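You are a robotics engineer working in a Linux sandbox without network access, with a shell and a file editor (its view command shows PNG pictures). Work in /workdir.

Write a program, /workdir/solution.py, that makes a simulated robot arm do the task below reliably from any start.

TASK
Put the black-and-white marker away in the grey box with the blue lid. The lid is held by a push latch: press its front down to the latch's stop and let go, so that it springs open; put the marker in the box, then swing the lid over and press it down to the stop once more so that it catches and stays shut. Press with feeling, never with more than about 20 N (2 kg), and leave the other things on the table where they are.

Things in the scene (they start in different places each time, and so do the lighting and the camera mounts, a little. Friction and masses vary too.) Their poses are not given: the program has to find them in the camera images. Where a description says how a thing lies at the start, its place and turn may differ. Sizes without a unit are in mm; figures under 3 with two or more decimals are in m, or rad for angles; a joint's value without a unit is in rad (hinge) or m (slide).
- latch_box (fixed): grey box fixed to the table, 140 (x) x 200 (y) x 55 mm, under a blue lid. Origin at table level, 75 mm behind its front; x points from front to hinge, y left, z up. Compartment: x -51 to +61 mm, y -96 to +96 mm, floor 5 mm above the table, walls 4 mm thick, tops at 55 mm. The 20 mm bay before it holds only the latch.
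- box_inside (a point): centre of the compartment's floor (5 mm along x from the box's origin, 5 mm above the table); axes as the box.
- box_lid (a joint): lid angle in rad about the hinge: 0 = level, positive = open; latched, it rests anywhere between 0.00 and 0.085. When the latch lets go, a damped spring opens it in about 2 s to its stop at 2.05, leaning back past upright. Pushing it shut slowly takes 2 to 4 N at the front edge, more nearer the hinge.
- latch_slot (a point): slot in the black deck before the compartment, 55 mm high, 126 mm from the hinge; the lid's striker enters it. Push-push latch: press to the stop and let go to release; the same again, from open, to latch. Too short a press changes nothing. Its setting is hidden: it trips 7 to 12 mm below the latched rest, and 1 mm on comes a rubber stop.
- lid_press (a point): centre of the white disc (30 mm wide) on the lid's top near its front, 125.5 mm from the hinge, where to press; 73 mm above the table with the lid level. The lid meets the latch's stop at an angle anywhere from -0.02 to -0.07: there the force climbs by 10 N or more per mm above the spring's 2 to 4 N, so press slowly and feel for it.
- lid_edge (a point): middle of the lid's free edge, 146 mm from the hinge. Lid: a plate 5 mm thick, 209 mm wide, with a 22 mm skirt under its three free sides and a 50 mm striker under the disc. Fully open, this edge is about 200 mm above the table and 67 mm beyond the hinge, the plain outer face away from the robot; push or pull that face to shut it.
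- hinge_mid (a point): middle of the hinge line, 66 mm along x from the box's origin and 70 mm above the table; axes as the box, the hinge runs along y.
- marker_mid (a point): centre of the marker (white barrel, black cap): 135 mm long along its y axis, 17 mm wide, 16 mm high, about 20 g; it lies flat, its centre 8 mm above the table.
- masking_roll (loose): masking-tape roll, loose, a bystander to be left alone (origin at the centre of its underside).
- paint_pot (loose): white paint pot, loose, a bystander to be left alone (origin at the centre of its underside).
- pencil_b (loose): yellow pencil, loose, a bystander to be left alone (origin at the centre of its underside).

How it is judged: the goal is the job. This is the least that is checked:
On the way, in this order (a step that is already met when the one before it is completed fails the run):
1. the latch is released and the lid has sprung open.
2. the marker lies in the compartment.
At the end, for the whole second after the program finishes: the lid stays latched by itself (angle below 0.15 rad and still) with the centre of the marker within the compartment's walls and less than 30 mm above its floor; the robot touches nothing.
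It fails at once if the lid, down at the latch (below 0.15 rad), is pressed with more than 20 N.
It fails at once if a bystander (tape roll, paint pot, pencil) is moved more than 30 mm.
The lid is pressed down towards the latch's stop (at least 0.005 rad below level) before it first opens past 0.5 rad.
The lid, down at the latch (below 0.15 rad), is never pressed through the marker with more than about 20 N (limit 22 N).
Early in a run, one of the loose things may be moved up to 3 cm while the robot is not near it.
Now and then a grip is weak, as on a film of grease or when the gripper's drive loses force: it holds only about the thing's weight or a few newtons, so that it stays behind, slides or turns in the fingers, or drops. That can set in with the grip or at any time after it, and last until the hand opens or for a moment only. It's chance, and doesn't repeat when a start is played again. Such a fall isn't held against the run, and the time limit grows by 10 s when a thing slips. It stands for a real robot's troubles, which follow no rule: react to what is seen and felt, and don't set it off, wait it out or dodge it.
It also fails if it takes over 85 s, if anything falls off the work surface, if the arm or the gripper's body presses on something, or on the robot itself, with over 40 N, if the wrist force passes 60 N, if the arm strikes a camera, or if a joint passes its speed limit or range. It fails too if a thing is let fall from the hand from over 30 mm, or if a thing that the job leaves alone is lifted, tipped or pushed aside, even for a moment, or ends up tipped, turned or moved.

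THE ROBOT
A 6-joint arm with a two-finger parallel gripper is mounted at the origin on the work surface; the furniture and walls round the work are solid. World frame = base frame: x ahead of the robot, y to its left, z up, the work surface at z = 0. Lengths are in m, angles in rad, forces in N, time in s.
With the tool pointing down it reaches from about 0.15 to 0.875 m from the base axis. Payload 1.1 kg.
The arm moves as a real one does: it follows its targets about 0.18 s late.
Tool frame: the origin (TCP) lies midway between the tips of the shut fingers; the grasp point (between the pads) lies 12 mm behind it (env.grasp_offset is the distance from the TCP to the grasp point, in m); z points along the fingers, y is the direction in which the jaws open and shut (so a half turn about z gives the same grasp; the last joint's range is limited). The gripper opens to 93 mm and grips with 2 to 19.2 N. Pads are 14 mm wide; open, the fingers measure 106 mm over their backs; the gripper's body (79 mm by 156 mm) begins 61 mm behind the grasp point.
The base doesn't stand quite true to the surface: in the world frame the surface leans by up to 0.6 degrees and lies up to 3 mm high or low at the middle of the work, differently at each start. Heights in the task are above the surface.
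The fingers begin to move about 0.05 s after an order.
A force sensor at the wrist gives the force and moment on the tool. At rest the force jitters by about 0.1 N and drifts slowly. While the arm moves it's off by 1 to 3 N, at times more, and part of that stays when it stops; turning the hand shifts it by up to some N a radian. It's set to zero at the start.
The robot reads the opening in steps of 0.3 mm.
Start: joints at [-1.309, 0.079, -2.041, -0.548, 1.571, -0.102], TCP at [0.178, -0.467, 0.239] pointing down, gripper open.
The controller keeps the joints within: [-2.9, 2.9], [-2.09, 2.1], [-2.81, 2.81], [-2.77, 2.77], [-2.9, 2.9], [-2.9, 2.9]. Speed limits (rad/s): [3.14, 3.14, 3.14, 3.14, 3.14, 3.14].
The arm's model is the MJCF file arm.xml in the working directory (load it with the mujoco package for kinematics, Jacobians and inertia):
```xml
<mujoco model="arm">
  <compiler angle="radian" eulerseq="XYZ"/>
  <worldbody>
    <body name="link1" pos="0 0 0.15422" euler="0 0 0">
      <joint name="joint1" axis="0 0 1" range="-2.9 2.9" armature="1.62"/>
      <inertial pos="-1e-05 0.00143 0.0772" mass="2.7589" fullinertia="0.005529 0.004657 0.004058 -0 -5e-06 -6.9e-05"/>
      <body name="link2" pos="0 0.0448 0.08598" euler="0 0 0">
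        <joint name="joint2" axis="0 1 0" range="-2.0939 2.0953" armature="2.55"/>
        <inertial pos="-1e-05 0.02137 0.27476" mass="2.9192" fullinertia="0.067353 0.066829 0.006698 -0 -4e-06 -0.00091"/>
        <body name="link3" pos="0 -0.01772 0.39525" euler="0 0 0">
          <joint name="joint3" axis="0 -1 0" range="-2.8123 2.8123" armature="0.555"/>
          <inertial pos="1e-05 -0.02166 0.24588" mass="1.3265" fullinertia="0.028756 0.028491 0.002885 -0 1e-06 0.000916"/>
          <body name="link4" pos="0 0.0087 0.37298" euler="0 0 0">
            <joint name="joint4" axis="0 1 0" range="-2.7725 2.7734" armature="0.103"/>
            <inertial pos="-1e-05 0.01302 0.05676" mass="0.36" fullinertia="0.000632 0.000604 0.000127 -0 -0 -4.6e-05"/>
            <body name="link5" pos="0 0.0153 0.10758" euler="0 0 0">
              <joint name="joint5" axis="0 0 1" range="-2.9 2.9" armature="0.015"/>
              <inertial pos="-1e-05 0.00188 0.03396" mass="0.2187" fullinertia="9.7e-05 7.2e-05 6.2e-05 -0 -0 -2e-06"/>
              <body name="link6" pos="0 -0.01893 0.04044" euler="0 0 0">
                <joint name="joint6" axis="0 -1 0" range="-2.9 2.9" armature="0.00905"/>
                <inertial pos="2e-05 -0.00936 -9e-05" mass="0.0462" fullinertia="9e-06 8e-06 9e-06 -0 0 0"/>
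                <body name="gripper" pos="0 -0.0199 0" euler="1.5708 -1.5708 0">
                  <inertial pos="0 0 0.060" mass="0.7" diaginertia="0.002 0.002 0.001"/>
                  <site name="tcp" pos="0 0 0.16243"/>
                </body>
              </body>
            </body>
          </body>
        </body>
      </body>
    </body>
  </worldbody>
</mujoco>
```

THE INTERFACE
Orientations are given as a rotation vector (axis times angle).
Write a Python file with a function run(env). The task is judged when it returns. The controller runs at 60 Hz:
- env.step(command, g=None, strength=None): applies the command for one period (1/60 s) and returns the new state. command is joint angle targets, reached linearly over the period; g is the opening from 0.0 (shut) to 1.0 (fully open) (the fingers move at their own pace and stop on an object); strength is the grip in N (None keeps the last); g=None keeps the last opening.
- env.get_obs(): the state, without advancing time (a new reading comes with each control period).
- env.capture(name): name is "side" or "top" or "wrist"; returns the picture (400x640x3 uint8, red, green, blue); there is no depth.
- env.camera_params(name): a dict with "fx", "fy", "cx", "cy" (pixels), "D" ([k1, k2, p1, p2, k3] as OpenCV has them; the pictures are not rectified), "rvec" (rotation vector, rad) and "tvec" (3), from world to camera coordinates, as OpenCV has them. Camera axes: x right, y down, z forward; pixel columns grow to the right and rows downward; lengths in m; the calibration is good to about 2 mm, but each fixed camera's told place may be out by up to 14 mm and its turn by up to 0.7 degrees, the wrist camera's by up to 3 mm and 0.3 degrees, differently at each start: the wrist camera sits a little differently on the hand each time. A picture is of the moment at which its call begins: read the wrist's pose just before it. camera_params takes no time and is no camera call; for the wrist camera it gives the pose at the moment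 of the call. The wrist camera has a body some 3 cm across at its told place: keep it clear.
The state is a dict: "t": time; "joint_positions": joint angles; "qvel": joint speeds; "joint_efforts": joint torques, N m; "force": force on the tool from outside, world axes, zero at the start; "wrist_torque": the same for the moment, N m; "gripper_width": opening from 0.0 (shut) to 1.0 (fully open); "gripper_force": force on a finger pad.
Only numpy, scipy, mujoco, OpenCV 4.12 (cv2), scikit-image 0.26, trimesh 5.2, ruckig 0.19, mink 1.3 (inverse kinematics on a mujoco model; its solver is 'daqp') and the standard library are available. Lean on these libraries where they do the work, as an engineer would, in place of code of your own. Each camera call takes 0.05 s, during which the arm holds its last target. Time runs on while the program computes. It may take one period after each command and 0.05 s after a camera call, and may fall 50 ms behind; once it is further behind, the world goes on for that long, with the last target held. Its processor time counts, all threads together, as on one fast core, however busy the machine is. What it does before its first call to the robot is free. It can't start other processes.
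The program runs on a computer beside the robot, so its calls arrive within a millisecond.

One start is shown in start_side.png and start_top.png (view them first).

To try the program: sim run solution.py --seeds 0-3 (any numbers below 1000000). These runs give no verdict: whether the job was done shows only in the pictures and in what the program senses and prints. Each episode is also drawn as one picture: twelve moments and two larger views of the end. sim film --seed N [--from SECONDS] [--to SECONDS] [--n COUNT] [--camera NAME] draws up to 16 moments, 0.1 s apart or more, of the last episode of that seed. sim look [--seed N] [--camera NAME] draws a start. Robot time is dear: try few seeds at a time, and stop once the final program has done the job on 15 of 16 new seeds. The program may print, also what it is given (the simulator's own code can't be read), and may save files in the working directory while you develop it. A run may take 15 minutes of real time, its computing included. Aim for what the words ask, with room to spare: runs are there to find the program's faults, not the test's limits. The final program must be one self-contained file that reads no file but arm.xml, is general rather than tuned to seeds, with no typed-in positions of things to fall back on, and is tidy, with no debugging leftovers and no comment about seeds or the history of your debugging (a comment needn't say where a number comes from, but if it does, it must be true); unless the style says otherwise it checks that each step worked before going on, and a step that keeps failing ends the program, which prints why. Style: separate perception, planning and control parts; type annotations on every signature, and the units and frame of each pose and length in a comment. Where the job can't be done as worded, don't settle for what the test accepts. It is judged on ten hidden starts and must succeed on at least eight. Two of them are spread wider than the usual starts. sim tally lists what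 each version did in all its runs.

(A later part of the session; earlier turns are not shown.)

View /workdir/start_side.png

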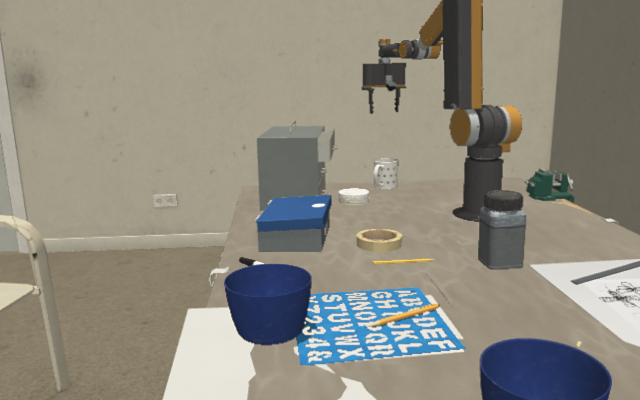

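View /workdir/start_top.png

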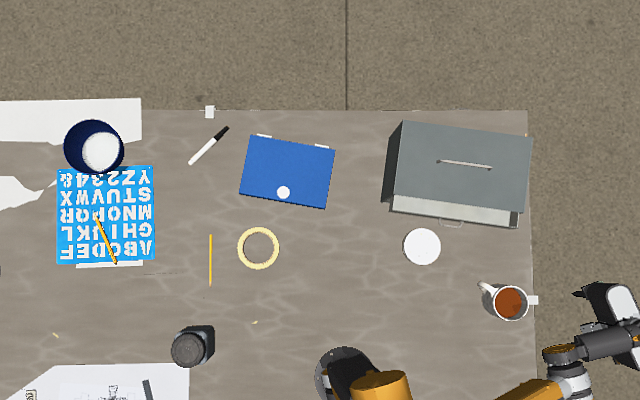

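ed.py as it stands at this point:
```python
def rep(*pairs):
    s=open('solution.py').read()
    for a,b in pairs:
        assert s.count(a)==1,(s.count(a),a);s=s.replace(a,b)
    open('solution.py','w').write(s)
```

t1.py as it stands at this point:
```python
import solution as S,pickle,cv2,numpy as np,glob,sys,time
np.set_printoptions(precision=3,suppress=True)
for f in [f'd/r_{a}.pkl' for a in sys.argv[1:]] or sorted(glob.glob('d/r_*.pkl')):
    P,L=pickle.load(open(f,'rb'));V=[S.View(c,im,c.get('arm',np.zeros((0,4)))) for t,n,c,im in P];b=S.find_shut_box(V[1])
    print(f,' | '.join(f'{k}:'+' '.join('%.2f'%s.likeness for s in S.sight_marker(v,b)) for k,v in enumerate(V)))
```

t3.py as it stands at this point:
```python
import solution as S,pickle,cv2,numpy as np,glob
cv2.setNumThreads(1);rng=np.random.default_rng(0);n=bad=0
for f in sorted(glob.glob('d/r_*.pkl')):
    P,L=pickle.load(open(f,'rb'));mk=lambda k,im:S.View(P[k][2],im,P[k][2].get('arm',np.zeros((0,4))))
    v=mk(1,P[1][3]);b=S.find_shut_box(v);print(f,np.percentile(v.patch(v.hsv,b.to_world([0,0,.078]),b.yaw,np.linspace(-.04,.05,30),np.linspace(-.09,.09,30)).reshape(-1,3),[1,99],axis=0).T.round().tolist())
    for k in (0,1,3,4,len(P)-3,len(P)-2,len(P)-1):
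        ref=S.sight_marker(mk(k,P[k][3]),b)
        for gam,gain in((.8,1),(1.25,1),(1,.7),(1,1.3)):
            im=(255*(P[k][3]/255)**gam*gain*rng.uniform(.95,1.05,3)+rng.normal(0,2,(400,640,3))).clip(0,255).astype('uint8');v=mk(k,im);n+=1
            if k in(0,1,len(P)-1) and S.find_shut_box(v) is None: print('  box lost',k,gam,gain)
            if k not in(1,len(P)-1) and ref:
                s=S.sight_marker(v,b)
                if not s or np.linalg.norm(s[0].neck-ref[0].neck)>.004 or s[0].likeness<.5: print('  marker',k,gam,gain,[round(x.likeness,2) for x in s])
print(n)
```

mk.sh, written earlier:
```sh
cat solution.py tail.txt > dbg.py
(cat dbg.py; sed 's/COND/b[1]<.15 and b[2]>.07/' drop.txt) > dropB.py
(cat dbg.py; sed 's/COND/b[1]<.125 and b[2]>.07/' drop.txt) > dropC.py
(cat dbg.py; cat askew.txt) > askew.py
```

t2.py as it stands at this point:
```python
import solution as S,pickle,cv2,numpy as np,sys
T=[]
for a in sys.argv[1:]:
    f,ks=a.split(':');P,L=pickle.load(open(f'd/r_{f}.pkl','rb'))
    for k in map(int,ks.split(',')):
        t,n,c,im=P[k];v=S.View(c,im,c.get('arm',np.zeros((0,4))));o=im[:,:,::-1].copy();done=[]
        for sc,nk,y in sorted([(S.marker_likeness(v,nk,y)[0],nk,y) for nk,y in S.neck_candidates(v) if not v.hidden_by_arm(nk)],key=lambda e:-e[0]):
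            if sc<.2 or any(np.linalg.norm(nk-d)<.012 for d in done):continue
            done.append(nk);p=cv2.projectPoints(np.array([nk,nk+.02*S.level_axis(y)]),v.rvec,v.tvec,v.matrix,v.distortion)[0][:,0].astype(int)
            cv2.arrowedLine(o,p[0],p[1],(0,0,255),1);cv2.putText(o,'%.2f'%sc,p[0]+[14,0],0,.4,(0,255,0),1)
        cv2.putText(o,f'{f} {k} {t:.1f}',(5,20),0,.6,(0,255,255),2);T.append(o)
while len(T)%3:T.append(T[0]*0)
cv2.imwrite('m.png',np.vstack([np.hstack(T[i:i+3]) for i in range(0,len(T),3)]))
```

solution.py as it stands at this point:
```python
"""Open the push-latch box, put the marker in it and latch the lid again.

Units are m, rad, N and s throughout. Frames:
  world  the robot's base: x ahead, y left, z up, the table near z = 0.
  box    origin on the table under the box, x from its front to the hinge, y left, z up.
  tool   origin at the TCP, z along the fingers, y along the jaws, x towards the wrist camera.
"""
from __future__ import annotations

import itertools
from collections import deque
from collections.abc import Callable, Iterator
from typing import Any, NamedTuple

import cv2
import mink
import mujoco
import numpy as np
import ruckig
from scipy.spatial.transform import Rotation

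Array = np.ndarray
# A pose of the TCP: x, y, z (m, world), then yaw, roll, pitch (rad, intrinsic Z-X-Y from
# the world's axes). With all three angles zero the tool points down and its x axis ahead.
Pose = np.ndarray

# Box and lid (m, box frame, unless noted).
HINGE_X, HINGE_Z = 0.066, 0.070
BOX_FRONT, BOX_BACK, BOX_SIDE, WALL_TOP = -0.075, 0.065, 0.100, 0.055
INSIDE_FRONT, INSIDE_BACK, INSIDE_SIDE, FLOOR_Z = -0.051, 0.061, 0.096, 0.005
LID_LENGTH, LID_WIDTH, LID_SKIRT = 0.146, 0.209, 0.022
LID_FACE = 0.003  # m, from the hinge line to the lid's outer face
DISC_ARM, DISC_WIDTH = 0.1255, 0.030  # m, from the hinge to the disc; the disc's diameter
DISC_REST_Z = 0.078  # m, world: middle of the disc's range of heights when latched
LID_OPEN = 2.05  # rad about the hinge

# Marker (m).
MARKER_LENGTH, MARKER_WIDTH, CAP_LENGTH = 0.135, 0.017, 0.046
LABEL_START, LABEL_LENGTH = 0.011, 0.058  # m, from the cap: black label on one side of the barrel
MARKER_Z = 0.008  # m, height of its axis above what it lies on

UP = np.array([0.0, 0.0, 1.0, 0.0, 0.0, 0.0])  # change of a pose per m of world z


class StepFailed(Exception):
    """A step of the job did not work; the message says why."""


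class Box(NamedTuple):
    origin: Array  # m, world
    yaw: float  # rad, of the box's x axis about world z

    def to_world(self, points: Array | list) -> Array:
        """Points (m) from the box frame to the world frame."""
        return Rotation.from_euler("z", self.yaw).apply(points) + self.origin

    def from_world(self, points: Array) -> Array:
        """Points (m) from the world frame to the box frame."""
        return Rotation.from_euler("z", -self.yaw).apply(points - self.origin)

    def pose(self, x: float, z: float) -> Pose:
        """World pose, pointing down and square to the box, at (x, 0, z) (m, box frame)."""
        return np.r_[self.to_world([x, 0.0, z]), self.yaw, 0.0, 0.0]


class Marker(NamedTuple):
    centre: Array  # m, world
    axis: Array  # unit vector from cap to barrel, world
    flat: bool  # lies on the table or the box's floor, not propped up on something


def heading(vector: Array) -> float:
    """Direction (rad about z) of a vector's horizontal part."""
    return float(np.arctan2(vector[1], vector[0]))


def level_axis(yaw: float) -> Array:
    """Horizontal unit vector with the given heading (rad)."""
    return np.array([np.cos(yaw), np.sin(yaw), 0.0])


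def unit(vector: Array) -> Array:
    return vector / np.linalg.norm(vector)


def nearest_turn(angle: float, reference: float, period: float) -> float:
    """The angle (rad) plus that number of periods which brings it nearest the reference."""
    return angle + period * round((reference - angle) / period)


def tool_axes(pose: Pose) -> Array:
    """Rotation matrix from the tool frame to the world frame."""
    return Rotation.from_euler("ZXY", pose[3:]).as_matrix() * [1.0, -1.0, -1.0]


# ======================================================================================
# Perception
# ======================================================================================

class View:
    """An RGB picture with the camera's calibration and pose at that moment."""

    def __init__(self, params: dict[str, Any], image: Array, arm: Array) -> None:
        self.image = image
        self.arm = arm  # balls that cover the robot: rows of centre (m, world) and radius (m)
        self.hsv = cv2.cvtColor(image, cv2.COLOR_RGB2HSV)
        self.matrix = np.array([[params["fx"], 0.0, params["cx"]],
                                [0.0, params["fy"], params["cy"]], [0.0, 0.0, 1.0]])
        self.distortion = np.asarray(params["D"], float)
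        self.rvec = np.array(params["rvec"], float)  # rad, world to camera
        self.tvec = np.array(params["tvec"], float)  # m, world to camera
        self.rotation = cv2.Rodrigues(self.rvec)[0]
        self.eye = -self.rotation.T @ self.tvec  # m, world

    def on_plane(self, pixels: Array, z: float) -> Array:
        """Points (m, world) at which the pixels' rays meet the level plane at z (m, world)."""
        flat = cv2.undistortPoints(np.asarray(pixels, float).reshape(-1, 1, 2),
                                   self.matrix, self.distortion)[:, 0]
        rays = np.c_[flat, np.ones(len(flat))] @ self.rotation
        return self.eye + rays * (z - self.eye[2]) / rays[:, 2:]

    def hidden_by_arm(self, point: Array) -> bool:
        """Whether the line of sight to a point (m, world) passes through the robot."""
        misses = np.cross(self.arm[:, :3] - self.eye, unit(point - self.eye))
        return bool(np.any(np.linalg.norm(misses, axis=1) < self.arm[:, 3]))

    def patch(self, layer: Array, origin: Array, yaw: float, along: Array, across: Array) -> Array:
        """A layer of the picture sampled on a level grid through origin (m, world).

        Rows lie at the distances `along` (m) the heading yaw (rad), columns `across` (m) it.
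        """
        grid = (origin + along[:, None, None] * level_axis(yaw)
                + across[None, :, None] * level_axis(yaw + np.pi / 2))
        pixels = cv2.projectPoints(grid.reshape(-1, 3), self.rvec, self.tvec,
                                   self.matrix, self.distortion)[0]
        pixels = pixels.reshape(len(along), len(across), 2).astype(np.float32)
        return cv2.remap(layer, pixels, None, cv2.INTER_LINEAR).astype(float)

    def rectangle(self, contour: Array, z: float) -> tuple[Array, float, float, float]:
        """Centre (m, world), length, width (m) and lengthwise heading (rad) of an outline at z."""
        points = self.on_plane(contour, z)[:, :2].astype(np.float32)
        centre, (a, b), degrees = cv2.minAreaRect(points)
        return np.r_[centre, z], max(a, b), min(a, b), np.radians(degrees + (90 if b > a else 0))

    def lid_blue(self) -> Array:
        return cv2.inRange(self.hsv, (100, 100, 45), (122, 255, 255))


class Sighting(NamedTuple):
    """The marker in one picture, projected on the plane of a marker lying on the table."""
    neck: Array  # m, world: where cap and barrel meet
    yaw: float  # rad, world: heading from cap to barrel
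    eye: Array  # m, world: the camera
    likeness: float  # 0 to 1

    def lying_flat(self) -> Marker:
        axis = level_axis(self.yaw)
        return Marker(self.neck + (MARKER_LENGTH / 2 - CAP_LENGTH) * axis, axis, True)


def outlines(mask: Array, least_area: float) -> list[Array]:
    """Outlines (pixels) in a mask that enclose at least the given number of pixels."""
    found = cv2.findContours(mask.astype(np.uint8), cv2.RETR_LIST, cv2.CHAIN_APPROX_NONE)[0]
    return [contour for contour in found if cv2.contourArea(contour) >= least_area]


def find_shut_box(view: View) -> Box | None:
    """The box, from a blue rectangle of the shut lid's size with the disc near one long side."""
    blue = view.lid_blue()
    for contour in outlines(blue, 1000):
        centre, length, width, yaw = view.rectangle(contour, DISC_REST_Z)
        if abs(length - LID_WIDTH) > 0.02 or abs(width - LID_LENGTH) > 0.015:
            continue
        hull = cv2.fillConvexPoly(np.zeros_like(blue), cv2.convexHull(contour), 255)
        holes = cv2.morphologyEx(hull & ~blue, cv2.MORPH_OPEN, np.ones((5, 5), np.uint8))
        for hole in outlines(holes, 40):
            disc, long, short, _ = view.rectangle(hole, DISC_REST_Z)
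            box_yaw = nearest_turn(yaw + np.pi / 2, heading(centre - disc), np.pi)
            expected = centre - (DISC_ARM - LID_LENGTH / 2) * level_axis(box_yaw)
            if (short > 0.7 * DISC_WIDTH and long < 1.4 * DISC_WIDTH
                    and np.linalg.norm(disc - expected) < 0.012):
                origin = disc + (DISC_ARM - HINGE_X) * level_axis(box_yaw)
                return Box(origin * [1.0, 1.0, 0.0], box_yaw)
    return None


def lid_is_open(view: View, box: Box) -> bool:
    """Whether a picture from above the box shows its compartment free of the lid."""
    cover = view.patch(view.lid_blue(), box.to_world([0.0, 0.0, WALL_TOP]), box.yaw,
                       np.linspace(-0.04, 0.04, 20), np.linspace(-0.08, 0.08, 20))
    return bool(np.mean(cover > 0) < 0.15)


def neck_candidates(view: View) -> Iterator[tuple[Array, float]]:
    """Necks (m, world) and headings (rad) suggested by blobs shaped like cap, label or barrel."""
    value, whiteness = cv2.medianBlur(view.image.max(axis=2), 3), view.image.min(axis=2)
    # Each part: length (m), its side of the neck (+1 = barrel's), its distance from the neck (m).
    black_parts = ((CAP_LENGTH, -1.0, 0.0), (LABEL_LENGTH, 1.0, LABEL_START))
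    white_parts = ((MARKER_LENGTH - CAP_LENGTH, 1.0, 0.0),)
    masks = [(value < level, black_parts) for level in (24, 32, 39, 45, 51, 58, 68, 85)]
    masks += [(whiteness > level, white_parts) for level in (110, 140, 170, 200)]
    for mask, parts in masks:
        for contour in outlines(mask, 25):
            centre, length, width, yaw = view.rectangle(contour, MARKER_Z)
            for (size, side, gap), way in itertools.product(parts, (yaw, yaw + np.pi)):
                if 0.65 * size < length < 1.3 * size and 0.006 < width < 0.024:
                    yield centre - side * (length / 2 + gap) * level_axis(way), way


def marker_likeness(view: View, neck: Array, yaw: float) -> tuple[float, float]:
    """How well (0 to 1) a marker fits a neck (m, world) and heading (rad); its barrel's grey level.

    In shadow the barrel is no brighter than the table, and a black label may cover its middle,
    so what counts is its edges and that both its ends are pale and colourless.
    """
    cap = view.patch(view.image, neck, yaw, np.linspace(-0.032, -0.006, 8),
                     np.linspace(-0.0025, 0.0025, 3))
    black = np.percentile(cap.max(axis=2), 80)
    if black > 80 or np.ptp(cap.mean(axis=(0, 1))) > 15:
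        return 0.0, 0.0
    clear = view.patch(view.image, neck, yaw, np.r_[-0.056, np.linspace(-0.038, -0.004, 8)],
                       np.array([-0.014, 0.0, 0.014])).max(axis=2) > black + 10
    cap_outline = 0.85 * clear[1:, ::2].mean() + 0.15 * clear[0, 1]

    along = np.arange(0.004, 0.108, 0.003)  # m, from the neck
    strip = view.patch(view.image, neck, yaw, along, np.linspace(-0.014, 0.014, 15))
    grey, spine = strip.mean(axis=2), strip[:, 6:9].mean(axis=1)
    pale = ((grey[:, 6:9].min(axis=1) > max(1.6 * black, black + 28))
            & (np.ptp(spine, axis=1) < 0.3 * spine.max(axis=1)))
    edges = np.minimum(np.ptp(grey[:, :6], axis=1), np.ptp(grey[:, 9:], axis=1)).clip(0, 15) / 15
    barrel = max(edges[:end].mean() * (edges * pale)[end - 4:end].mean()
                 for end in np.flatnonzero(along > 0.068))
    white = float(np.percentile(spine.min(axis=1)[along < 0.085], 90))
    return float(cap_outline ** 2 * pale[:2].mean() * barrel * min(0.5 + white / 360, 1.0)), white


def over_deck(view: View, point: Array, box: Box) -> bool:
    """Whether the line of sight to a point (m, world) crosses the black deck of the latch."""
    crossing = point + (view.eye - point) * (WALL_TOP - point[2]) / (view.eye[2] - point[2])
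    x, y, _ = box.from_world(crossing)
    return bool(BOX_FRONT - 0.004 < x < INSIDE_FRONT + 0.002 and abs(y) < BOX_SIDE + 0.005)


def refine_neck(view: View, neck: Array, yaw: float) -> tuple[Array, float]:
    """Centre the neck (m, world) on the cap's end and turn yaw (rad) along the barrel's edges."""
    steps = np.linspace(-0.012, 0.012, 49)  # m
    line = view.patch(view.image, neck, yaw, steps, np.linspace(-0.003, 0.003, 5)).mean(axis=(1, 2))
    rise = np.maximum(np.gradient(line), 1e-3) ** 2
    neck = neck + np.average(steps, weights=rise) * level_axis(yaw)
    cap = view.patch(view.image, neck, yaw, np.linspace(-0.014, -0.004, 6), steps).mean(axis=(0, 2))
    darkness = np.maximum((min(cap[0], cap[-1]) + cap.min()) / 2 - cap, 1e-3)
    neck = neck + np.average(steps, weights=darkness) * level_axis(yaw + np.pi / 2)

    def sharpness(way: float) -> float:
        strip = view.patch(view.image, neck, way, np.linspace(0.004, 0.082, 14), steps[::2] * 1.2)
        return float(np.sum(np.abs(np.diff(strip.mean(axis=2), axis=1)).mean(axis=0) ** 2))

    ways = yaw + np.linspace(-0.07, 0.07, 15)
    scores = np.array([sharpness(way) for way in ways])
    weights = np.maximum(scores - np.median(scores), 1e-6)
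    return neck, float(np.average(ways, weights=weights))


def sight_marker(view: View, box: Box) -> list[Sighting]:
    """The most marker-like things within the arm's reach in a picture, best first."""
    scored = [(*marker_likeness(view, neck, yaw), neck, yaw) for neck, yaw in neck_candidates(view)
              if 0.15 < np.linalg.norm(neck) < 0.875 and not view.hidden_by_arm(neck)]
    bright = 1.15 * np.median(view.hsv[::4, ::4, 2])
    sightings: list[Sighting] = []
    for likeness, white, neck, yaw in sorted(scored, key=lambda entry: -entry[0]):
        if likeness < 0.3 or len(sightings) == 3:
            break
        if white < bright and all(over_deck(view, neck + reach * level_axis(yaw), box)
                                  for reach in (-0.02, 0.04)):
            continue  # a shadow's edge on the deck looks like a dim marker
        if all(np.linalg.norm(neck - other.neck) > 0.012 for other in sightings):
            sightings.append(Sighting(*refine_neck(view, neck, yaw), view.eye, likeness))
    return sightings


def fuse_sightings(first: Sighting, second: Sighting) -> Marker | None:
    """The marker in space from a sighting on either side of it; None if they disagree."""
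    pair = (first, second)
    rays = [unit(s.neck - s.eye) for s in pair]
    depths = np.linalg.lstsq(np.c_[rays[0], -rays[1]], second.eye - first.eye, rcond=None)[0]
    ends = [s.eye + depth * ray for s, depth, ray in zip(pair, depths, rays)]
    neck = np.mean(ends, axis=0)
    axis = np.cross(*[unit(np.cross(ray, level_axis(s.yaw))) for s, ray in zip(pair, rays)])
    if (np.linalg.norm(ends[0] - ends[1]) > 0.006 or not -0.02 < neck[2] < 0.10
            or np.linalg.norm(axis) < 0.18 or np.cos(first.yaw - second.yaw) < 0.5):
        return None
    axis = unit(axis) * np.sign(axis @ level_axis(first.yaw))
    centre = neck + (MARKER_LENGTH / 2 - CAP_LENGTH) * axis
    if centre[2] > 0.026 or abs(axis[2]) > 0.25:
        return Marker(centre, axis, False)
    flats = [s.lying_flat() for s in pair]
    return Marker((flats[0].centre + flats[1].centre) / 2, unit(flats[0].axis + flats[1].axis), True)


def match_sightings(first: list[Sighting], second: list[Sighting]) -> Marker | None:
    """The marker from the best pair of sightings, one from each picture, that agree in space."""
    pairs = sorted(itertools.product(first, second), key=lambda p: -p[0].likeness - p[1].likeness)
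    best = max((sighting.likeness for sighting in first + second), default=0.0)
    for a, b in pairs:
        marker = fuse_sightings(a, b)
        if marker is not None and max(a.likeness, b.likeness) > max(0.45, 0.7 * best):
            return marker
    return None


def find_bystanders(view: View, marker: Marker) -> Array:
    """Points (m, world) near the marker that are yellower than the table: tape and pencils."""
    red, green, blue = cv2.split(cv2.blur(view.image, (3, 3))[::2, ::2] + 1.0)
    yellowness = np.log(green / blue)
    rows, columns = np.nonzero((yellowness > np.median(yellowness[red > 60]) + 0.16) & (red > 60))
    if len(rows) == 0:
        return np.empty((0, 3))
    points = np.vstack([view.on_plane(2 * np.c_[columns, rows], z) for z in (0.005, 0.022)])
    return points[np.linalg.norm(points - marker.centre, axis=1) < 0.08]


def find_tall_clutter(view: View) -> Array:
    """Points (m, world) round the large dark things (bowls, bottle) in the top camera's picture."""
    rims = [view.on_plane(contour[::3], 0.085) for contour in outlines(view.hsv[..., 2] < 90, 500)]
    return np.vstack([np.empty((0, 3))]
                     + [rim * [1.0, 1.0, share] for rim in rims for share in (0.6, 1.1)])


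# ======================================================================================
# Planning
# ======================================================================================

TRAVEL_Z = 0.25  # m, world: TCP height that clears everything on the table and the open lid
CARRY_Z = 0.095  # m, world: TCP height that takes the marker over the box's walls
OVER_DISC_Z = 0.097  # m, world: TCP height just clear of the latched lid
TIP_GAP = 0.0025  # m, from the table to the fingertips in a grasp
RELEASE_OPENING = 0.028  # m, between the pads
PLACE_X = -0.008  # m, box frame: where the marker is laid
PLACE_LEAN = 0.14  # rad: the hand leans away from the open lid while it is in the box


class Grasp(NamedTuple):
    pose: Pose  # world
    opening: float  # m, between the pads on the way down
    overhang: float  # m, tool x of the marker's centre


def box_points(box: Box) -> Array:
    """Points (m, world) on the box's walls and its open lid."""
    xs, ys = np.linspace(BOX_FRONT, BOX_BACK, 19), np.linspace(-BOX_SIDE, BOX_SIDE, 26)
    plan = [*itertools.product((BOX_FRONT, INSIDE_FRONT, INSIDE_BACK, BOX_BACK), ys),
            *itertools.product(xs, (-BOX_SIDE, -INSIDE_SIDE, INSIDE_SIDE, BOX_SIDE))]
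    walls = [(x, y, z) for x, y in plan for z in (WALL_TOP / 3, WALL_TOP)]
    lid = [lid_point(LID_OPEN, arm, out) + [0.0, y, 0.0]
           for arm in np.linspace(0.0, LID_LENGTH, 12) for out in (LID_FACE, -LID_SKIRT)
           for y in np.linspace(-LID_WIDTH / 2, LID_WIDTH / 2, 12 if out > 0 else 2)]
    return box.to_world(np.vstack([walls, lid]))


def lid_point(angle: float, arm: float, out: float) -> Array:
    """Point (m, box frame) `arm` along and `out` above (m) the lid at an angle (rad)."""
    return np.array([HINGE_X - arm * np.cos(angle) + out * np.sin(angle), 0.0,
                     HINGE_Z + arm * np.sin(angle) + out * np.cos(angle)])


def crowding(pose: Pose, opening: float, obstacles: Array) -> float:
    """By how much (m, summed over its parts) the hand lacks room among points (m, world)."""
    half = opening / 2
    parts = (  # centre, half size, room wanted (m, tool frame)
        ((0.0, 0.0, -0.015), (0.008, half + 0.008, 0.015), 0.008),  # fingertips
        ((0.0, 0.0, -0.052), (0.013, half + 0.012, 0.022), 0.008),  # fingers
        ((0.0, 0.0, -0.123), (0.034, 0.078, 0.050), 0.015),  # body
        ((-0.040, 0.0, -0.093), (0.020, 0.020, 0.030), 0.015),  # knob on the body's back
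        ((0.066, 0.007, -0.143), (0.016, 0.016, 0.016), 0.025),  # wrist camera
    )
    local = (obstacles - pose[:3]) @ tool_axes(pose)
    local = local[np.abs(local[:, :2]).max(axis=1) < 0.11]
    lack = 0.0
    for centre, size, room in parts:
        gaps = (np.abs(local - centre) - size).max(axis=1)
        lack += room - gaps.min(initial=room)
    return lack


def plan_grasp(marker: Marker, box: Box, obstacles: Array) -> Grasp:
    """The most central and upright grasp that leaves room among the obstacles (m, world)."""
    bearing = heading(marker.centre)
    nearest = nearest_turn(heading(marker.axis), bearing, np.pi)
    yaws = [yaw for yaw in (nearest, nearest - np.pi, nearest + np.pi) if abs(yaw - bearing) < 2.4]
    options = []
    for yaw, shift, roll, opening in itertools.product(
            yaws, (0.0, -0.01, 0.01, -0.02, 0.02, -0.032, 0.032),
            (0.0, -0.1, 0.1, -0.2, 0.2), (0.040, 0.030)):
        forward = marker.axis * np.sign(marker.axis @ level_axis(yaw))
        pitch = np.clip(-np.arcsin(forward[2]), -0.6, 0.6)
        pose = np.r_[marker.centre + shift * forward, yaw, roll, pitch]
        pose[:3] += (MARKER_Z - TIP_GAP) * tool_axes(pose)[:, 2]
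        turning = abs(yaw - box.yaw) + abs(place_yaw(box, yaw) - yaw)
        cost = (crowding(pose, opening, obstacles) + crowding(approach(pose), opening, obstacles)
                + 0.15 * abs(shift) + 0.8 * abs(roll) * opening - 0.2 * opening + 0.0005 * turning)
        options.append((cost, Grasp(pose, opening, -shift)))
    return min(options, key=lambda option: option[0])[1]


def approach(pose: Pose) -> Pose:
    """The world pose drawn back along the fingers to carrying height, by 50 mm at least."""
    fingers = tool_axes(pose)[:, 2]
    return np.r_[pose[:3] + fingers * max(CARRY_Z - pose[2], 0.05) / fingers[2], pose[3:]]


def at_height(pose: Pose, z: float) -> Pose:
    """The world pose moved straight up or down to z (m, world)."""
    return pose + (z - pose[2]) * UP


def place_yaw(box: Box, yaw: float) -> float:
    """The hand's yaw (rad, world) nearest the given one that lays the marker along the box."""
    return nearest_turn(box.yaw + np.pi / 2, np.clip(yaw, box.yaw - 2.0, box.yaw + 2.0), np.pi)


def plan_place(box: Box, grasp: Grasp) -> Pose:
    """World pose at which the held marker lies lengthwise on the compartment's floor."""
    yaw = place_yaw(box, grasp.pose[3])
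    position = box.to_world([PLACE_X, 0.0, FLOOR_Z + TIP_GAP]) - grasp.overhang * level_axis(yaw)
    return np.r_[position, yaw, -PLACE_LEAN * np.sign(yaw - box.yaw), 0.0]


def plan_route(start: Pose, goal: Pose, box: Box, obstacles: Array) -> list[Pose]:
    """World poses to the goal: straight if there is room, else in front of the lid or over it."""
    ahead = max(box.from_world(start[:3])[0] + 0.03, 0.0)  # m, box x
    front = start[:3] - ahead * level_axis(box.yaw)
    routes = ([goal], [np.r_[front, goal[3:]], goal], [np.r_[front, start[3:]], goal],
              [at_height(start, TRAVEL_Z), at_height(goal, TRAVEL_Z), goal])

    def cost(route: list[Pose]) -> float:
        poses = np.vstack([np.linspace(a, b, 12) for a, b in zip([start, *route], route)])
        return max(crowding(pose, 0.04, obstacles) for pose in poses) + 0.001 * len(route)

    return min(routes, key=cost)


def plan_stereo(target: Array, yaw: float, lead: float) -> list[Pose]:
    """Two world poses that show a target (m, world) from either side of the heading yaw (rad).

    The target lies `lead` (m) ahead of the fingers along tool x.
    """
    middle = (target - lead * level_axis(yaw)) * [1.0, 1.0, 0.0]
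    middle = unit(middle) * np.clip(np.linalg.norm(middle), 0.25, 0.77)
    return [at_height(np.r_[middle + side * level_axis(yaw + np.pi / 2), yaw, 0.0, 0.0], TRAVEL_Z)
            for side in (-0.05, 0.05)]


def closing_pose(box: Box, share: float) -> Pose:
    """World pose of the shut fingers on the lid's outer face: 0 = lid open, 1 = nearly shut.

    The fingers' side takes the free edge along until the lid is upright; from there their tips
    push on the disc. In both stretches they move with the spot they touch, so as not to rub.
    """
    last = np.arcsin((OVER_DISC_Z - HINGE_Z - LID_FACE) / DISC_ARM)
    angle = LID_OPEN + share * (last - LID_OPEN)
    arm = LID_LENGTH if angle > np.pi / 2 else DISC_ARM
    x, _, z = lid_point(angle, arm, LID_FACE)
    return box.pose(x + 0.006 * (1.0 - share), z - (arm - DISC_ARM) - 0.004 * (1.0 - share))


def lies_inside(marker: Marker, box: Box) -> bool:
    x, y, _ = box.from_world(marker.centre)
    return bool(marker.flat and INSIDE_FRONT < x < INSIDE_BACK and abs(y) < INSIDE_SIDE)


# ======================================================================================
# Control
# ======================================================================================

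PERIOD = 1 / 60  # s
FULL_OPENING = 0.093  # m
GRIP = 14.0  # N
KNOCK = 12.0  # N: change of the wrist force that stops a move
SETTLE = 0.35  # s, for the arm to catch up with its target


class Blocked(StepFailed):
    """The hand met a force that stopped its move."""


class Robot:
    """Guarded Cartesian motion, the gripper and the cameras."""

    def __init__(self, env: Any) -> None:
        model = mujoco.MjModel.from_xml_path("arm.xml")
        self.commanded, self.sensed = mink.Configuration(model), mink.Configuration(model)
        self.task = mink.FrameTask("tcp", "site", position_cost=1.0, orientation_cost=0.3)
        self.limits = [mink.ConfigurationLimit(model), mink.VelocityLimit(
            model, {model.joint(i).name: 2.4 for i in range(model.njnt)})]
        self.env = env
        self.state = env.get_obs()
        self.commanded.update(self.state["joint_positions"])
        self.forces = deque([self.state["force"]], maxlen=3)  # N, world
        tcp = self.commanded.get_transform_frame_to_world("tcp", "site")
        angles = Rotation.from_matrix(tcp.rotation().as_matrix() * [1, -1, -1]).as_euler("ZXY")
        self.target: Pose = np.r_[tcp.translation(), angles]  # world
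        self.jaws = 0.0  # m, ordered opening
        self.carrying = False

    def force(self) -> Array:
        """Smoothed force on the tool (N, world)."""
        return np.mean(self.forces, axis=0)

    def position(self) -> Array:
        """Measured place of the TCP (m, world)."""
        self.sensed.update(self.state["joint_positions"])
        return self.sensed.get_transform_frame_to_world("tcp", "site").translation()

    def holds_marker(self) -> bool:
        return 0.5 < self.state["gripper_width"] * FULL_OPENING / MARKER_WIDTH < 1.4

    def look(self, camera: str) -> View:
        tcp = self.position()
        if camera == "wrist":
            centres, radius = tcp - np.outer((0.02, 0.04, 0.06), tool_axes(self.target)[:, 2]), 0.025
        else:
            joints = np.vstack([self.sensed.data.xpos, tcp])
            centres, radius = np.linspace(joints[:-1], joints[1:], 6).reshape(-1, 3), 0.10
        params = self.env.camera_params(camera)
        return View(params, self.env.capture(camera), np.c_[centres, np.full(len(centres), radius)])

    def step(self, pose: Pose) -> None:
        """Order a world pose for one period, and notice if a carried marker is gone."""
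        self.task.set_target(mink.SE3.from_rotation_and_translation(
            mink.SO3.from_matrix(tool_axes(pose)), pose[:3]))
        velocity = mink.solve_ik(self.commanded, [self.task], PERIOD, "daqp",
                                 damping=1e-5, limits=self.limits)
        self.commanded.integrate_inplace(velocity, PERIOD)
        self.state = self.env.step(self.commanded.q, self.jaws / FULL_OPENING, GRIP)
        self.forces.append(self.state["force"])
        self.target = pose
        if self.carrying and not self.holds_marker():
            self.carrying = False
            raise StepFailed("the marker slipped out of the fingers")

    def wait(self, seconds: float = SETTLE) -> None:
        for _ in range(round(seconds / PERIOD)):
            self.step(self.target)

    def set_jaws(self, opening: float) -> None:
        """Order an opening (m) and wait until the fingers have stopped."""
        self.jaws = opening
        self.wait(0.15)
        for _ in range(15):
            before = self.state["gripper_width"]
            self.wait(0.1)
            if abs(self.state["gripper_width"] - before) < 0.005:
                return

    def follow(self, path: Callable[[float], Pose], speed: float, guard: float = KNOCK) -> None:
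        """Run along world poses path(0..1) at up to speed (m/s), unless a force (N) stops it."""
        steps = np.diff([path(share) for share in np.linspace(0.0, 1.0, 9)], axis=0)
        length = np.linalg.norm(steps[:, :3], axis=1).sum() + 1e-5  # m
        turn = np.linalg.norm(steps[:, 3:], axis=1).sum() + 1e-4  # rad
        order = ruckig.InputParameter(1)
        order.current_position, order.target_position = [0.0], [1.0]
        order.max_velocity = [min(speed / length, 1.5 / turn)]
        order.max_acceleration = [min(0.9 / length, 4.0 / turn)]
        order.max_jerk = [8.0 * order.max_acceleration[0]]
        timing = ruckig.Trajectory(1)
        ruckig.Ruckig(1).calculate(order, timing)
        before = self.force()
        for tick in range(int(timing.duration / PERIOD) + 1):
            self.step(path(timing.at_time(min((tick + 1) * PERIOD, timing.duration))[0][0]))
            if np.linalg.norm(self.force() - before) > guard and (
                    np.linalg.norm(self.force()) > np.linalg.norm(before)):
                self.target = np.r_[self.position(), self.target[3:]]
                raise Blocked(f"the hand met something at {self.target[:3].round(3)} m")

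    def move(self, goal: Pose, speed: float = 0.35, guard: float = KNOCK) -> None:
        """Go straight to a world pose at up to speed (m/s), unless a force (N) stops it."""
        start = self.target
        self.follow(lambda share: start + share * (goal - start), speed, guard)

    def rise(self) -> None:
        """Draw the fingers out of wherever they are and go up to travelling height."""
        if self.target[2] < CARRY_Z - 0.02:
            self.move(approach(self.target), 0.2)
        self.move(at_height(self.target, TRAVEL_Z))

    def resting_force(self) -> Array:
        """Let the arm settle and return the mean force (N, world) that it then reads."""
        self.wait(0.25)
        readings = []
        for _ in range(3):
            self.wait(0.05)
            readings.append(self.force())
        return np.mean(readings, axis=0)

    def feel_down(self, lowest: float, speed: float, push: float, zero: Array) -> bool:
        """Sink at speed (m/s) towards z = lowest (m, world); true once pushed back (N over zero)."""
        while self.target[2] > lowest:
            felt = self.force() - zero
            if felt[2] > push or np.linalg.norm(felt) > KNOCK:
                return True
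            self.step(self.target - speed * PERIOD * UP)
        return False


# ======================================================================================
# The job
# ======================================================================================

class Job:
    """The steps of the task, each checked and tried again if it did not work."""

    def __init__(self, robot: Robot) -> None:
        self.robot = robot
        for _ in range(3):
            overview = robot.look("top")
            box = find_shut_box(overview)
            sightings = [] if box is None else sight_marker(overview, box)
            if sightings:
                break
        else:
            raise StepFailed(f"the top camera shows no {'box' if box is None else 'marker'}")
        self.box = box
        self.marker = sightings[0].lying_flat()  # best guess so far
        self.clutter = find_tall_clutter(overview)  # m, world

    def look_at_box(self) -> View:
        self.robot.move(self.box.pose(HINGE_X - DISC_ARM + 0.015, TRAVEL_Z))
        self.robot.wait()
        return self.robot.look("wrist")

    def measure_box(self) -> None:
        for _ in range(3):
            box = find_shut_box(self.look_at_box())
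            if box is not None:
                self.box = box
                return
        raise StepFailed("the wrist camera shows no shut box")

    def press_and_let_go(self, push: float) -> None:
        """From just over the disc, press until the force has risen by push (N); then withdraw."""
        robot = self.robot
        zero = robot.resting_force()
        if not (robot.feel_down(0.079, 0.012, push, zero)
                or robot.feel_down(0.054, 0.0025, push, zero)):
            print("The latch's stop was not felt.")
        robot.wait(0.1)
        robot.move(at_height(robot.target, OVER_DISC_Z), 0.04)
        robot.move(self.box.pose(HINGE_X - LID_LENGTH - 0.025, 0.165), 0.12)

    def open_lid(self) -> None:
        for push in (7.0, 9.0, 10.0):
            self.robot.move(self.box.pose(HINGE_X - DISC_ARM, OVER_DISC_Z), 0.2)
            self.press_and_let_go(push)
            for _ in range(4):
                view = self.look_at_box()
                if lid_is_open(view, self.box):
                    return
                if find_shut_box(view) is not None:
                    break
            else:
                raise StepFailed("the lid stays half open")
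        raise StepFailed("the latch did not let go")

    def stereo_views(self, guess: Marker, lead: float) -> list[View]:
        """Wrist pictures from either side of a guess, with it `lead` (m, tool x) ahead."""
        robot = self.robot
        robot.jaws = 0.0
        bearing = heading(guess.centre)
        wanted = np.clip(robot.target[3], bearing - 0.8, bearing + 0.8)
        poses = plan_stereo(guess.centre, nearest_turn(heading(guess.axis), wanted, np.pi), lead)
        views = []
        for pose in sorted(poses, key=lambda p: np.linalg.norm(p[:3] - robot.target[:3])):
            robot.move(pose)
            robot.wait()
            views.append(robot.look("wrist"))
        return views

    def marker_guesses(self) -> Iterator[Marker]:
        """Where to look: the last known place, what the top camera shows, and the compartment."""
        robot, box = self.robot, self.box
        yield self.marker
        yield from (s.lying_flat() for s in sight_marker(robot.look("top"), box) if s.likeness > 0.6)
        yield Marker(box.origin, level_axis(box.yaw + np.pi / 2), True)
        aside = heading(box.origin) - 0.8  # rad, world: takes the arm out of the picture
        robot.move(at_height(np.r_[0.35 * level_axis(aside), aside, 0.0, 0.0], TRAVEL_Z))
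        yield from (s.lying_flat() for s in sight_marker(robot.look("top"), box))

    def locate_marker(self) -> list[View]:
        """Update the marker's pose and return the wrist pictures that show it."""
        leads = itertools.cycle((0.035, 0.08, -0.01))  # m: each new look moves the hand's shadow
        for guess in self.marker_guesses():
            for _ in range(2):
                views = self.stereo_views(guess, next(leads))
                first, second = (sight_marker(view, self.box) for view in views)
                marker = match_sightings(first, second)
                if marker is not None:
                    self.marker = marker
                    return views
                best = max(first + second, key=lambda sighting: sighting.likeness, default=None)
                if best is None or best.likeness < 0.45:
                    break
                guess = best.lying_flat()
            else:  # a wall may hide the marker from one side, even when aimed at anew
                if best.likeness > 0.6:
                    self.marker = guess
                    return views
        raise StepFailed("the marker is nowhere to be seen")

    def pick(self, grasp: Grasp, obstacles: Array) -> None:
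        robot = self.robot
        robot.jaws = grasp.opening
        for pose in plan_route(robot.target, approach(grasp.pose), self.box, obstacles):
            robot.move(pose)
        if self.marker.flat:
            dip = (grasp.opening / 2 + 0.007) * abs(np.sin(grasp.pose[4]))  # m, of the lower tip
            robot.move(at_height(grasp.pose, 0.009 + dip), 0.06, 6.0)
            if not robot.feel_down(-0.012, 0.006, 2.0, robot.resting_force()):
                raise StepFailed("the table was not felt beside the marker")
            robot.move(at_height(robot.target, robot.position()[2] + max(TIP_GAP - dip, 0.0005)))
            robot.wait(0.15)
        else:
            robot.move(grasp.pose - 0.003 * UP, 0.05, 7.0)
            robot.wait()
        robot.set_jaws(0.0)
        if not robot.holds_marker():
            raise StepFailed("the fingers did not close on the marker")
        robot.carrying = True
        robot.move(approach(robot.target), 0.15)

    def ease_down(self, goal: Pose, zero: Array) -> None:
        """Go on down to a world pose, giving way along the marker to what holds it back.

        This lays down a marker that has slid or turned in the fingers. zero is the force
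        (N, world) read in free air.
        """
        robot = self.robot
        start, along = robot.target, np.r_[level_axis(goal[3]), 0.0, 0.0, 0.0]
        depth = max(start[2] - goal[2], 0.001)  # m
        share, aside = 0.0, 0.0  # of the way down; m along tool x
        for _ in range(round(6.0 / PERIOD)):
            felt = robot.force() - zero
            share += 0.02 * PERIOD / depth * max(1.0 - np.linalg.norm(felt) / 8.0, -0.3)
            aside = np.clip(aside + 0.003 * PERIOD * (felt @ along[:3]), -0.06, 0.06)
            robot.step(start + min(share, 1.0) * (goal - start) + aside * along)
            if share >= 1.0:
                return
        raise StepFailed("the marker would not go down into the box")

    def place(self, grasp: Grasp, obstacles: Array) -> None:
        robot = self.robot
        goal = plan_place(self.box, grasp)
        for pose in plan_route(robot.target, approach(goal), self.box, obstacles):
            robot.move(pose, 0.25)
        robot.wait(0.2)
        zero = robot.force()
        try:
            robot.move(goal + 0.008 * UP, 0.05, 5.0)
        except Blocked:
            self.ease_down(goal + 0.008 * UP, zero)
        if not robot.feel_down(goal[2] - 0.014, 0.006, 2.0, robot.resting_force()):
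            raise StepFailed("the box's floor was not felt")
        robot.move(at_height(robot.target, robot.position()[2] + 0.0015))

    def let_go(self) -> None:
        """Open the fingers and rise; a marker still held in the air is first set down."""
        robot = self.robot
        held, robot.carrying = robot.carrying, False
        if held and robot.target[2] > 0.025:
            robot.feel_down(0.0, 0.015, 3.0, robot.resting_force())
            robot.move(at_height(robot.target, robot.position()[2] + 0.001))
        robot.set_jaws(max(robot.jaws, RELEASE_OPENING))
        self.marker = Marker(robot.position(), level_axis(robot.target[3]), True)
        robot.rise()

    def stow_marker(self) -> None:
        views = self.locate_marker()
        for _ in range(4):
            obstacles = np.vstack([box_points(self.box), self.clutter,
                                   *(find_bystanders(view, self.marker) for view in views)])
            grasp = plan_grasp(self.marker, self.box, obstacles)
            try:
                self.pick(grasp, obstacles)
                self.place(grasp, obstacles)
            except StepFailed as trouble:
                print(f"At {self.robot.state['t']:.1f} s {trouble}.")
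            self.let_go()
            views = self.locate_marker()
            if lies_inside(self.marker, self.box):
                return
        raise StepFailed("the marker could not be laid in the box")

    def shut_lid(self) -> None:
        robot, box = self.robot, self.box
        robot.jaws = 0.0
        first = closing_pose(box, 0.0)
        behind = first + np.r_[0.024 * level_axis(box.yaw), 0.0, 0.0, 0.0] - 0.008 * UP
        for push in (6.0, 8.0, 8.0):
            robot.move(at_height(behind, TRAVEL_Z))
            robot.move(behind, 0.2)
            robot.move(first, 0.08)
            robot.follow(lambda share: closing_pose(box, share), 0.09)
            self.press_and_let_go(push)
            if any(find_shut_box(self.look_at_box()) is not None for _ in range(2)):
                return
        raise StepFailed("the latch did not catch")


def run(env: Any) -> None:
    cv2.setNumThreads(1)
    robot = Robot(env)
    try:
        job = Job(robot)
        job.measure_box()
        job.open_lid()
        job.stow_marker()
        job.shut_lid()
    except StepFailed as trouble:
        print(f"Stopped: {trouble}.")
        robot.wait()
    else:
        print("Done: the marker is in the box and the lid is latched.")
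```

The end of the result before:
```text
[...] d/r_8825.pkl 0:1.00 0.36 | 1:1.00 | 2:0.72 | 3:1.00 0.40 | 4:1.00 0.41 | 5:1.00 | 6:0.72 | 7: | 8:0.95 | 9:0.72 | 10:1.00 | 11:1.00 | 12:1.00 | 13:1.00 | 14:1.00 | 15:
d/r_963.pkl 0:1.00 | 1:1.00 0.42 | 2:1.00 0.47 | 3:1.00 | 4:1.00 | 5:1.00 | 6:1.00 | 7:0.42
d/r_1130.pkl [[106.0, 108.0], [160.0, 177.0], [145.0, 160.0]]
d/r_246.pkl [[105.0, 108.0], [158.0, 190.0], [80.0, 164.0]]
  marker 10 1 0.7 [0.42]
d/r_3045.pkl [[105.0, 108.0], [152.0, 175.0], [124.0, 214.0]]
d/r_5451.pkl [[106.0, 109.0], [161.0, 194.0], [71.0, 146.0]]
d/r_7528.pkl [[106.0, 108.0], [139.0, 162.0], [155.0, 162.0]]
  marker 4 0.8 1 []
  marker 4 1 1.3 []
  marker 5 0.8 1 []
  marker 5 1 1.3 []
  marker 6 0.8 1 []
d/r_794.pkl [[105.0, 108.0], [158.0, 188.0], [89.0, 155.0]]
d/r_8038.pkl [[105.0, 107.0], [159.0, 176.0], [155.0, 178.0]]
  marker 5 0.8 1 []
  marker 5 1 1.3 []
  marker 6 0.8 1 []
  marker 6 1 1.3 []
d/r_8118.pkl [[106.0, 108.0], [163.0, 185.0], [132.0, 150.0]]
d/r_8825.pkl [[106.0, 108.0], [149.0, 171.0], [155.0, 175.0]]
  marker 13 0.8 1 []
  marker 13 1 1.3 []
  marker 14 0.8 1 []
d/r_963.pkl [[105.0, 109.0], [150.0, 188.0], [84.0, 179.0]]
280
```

```bash
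cd /workdir; python - <<'E'
import solution as S,pickle,numpy as np
for f,k in((7528,4),(7528,5),(8038,5),(8825,13),(963,5),(8118,4)):
    P,L=pickle.load(open(f'd/r_{f}.pkl','rb'));mk=lambda k:S.View(P[k][2],P[k][3],np.zeros((0,4)))
    v=mk(k);s=S.sight_marker(v,S.find_shut_box(mk(1)))[0]
    print(f,[v.patch(v.image,s.neck,s.yaw,np.linspace(*a,8),np.zeros(1)).mean((0,1)).round() for a in((-.03,-.006),(.07,.08))],np.median(v.hsv[...,2]))
E
```

```text
7528 [array([61., 56., 50.]), array([193., 186., 175.])] 131.0
7528 [array([68., 64., 62.]), array([219., 213., 202.])] 149.0
8038 [array([59., 60., 60.]), array([148., 146., 140.])] 135.0
8825 [array([58., 58., 58.]), array([216., 216., 215.])] 133.0
963 [array([42., 42., 40.]), array([126., 124., 118.])] 145.0
8118 [array([28., 28., 26.]), array([184., 183., 181.])] 114.0
```

```bash
cd /workdir; python - <<'E'
from ed import rep
rep(("58, 68, 85)","58, 68, 82, 100)"),
("black > 80 or np.ptp(cap.mean(axis=(0, 1))) > 15:","black > 105 or np.ptp(cap.mean(axis=(0, 1))) > 8 + 0.2 * black:"))
E
python t1.py; python t3.py | grep -v pkl
sed -i 's/+=.04\*/+=.052*/' askew.txt
cat > lean.txt <<'E'
_n=[0];_pp=plan_place
def plan_place(b,g):
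    p=_pp(b,g);_n[0]+=1
    if _n[0]==1: p[:3]+=.068*level_axis(b.yaw+np.pi/2)
    return p
E
sh mk.sh; (cat dbg.py lean.txt; sed 's/COND/abs(b[1])<.075 and b[0]>-.05 and b[2]<.075/' drop.txt) > lean.py
sim run askew.py --seeds 7; sim run lean.py --seeds 0
```

```text
d/r_1130.pkl 0:1.00 | 1:1.00 | 2:1.00 | 3:1.00 | 4:1.00 | 5:1.00 | 6:1.00 | 7:1.00 | 8:1.00 | 9:
d/r_246.pkl 0:1.00 | 1: | 2: | 3:0.97 | 4:1.00 | 5:0.99 | 6:1.00 | 7:1.00 | 8:1.00 | 9:1.00 | 10:0.80 | 11:
d/r_3045.pkl 0:1.00 | 1:1.00 | 2:1.00 | 3:1.00 | 4:0.97 | 5:1.00 | 6:1.00 | 7:
d/r_5451.pkl 0:1.00 | 1:1.00 | 2:1.00 | 3:1.00 | 4:1.00 | 5:1.00 | 6:1.00 | 7:
d/r_7528.pkl 0:1.00 | 1:1.00 | 2:1.00 | 3:0.98 | 4:0.99 | 5:1.00 | 6:0.93 | 7:
d/r_794.pkl 0:1.00 | 1:1.00 | 2:1.00 | 3:0.95 | 4:0.96 | 5:0.60 | 6:0.69 | 7:0.63 | 8:0.97 | 9:1.00 | 10:1.00 | 11:
d/r_8038.pkl 0:1.00 | 1:1.00 | 2:1.00 | 3:1.00 | 4:1.00 | 5:1.00 | 6:1.00 | 7:
d/r_8118.pkl 0:1.00 | 1:1.00 | 2:1.00 | 3:1.00 | 4:1.00 | 5:1.00 | 6:1.00 | 7:
d/r_8825.pkl 0:1.00 0.36 | 1:1.00 | 2:0.72 | 3:1.00 0.40 | 4:1.00 0.41 | 5:1.00 | 6:0.72 | 7: | 8:0.95 | 9:0.72 | 10:1.00 | 11:1.00 | 12:1.00 | 13:1.00 | 14:1.00 | 15:
d/r_963.pkl 0:1.00 | 1:1.00 0.42 | 2:1.00 0.47 | 3:1.00 | 4:1.00 | 5:1.00 | 6:1.00 | 7:0.42
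  marker 10 1 0.7 [0.42]
280
seed 7: ran (66.75 s, 0.65 s of it while the program computed)
  peaks (forces smoothed over 0.04 s; joint_speed as a share of its limit): {'wrist_N': 15.57, 'joint_speed': 0.65}
  printed:
    3.9-13.5 press_and_let_go  pk 11.4
    17.8-17.8 fuse_sightings (array([0.448, 0.292, 0.008]), array([0.077, 0.997, 0.   ]), True, 'box', array([-0.14 ,  0.248,  0.008])) 
    17.8-17.8 plan_grasp (array([ 0.448,  0.292,  0.003, -1.648,  0.   ,  0.   ]), 0.04, -0.0) 
    17.8-23.8 pick  pk 12.1
    At 25.5 s the marker slipped out of the fingers.
    29.1-29.1 fuse_sightings None 
    32.4-32.4 fuse_sightings (array([0.408, 0.073, 0.008]), array([ 0.969, -0.247,  0.   ]), True, 'box', array([-0.148,  0.025,  0.008])) 
    32.4-32.4 plan_grasp (array([ 0.408,  0.073,  0.003, -0.25 ,  0.   , -0.   ]), 0.04, -0.0) 
    32.4-38.8 pick  pk 16.0
    38.8-44.3 place  pk 5.8
    48.6-48.6 fuse_sightings (array([0.542, 0.031, 0.008]), array([-0.143, -0.99 ,  0.   ]), True, 'box', array([-0.009,  0.002,  0.008])) 
    54.6-64.2 press_and_let_go  pk 10.7
    48.6-65.4 shut_lid  pk 10.7
    Done: the marker is in the box and the lid is latched.
    d/r_3704.pkl Box(origin=array([0.55 , 0.027, 0.   ]), yaw=np.float64(-0.144408978003165))
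seed 7 drawn, picture: /workdir/pics/film_15_7.png
1 run
seed 0: ran (54.42 s, 0.57 s of it while the program computed)
  peaks (forces smoothed over 0.04 s; joint_speed as a share of its limit): {'wrist_N': 11.59, 'joint_speed': 0.55}
  printed:
    3.9-11.7 press_and_let_go  pk 12.4
    15.6-15.6 fuse_sightings (array([0.477, 0.242, 0.008]), array([ 0.666, -0.746,  0.   ]), True, 'box', array([-0.081,  0.178,  0.008])) 
    15.6-15.6 plan_grasp (array([ 0.477,  0.242,  0.003, -0.842,  0.   , -0.   ]), 0.04, -0.0) 
    At 21.1 s the marker slipped out of the fingers.
    25.4-25.4 fuse_sightings (array([0.478, 0.245, 0.008]), array([ 0.679, -0.734,  0.   ]), True, 'box', array([-0.081,  0.181,  0.008])) 
    25.4-25.4 plan_grasp (array([ 0.478,  0.245,  0.003, -0.824,  0.   , -0.   ]), 0.04, -0.0) 
    25.4-31.5 pick  pk 12.0
    DROP 33.5167 [-0.018  0.068  0.075]
    At 33.8 s the marker slipped out of the fingers.
    38.0-38.0 fuse_sightings (array([0.537, 0.077, 0.008]), array([-0.408, -0.913,  0.   ]), True, 'box', array([0.018, 0.033, 0.008])) 
    44.1-51.9 press_and_let_go  pk 11.9
    38.0-53.1 shut_lid  pk 11.9
    Done: the marker is in the box and the lid is latched.
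    d/r_2715.pkl Box(origin=array([0.511, 0.05 , 0.   ]), yaw=np.float64(-0.25243784393530255))
seed 0 drawn, picture: /workdir/pics/film_16_0.png
1 run
```

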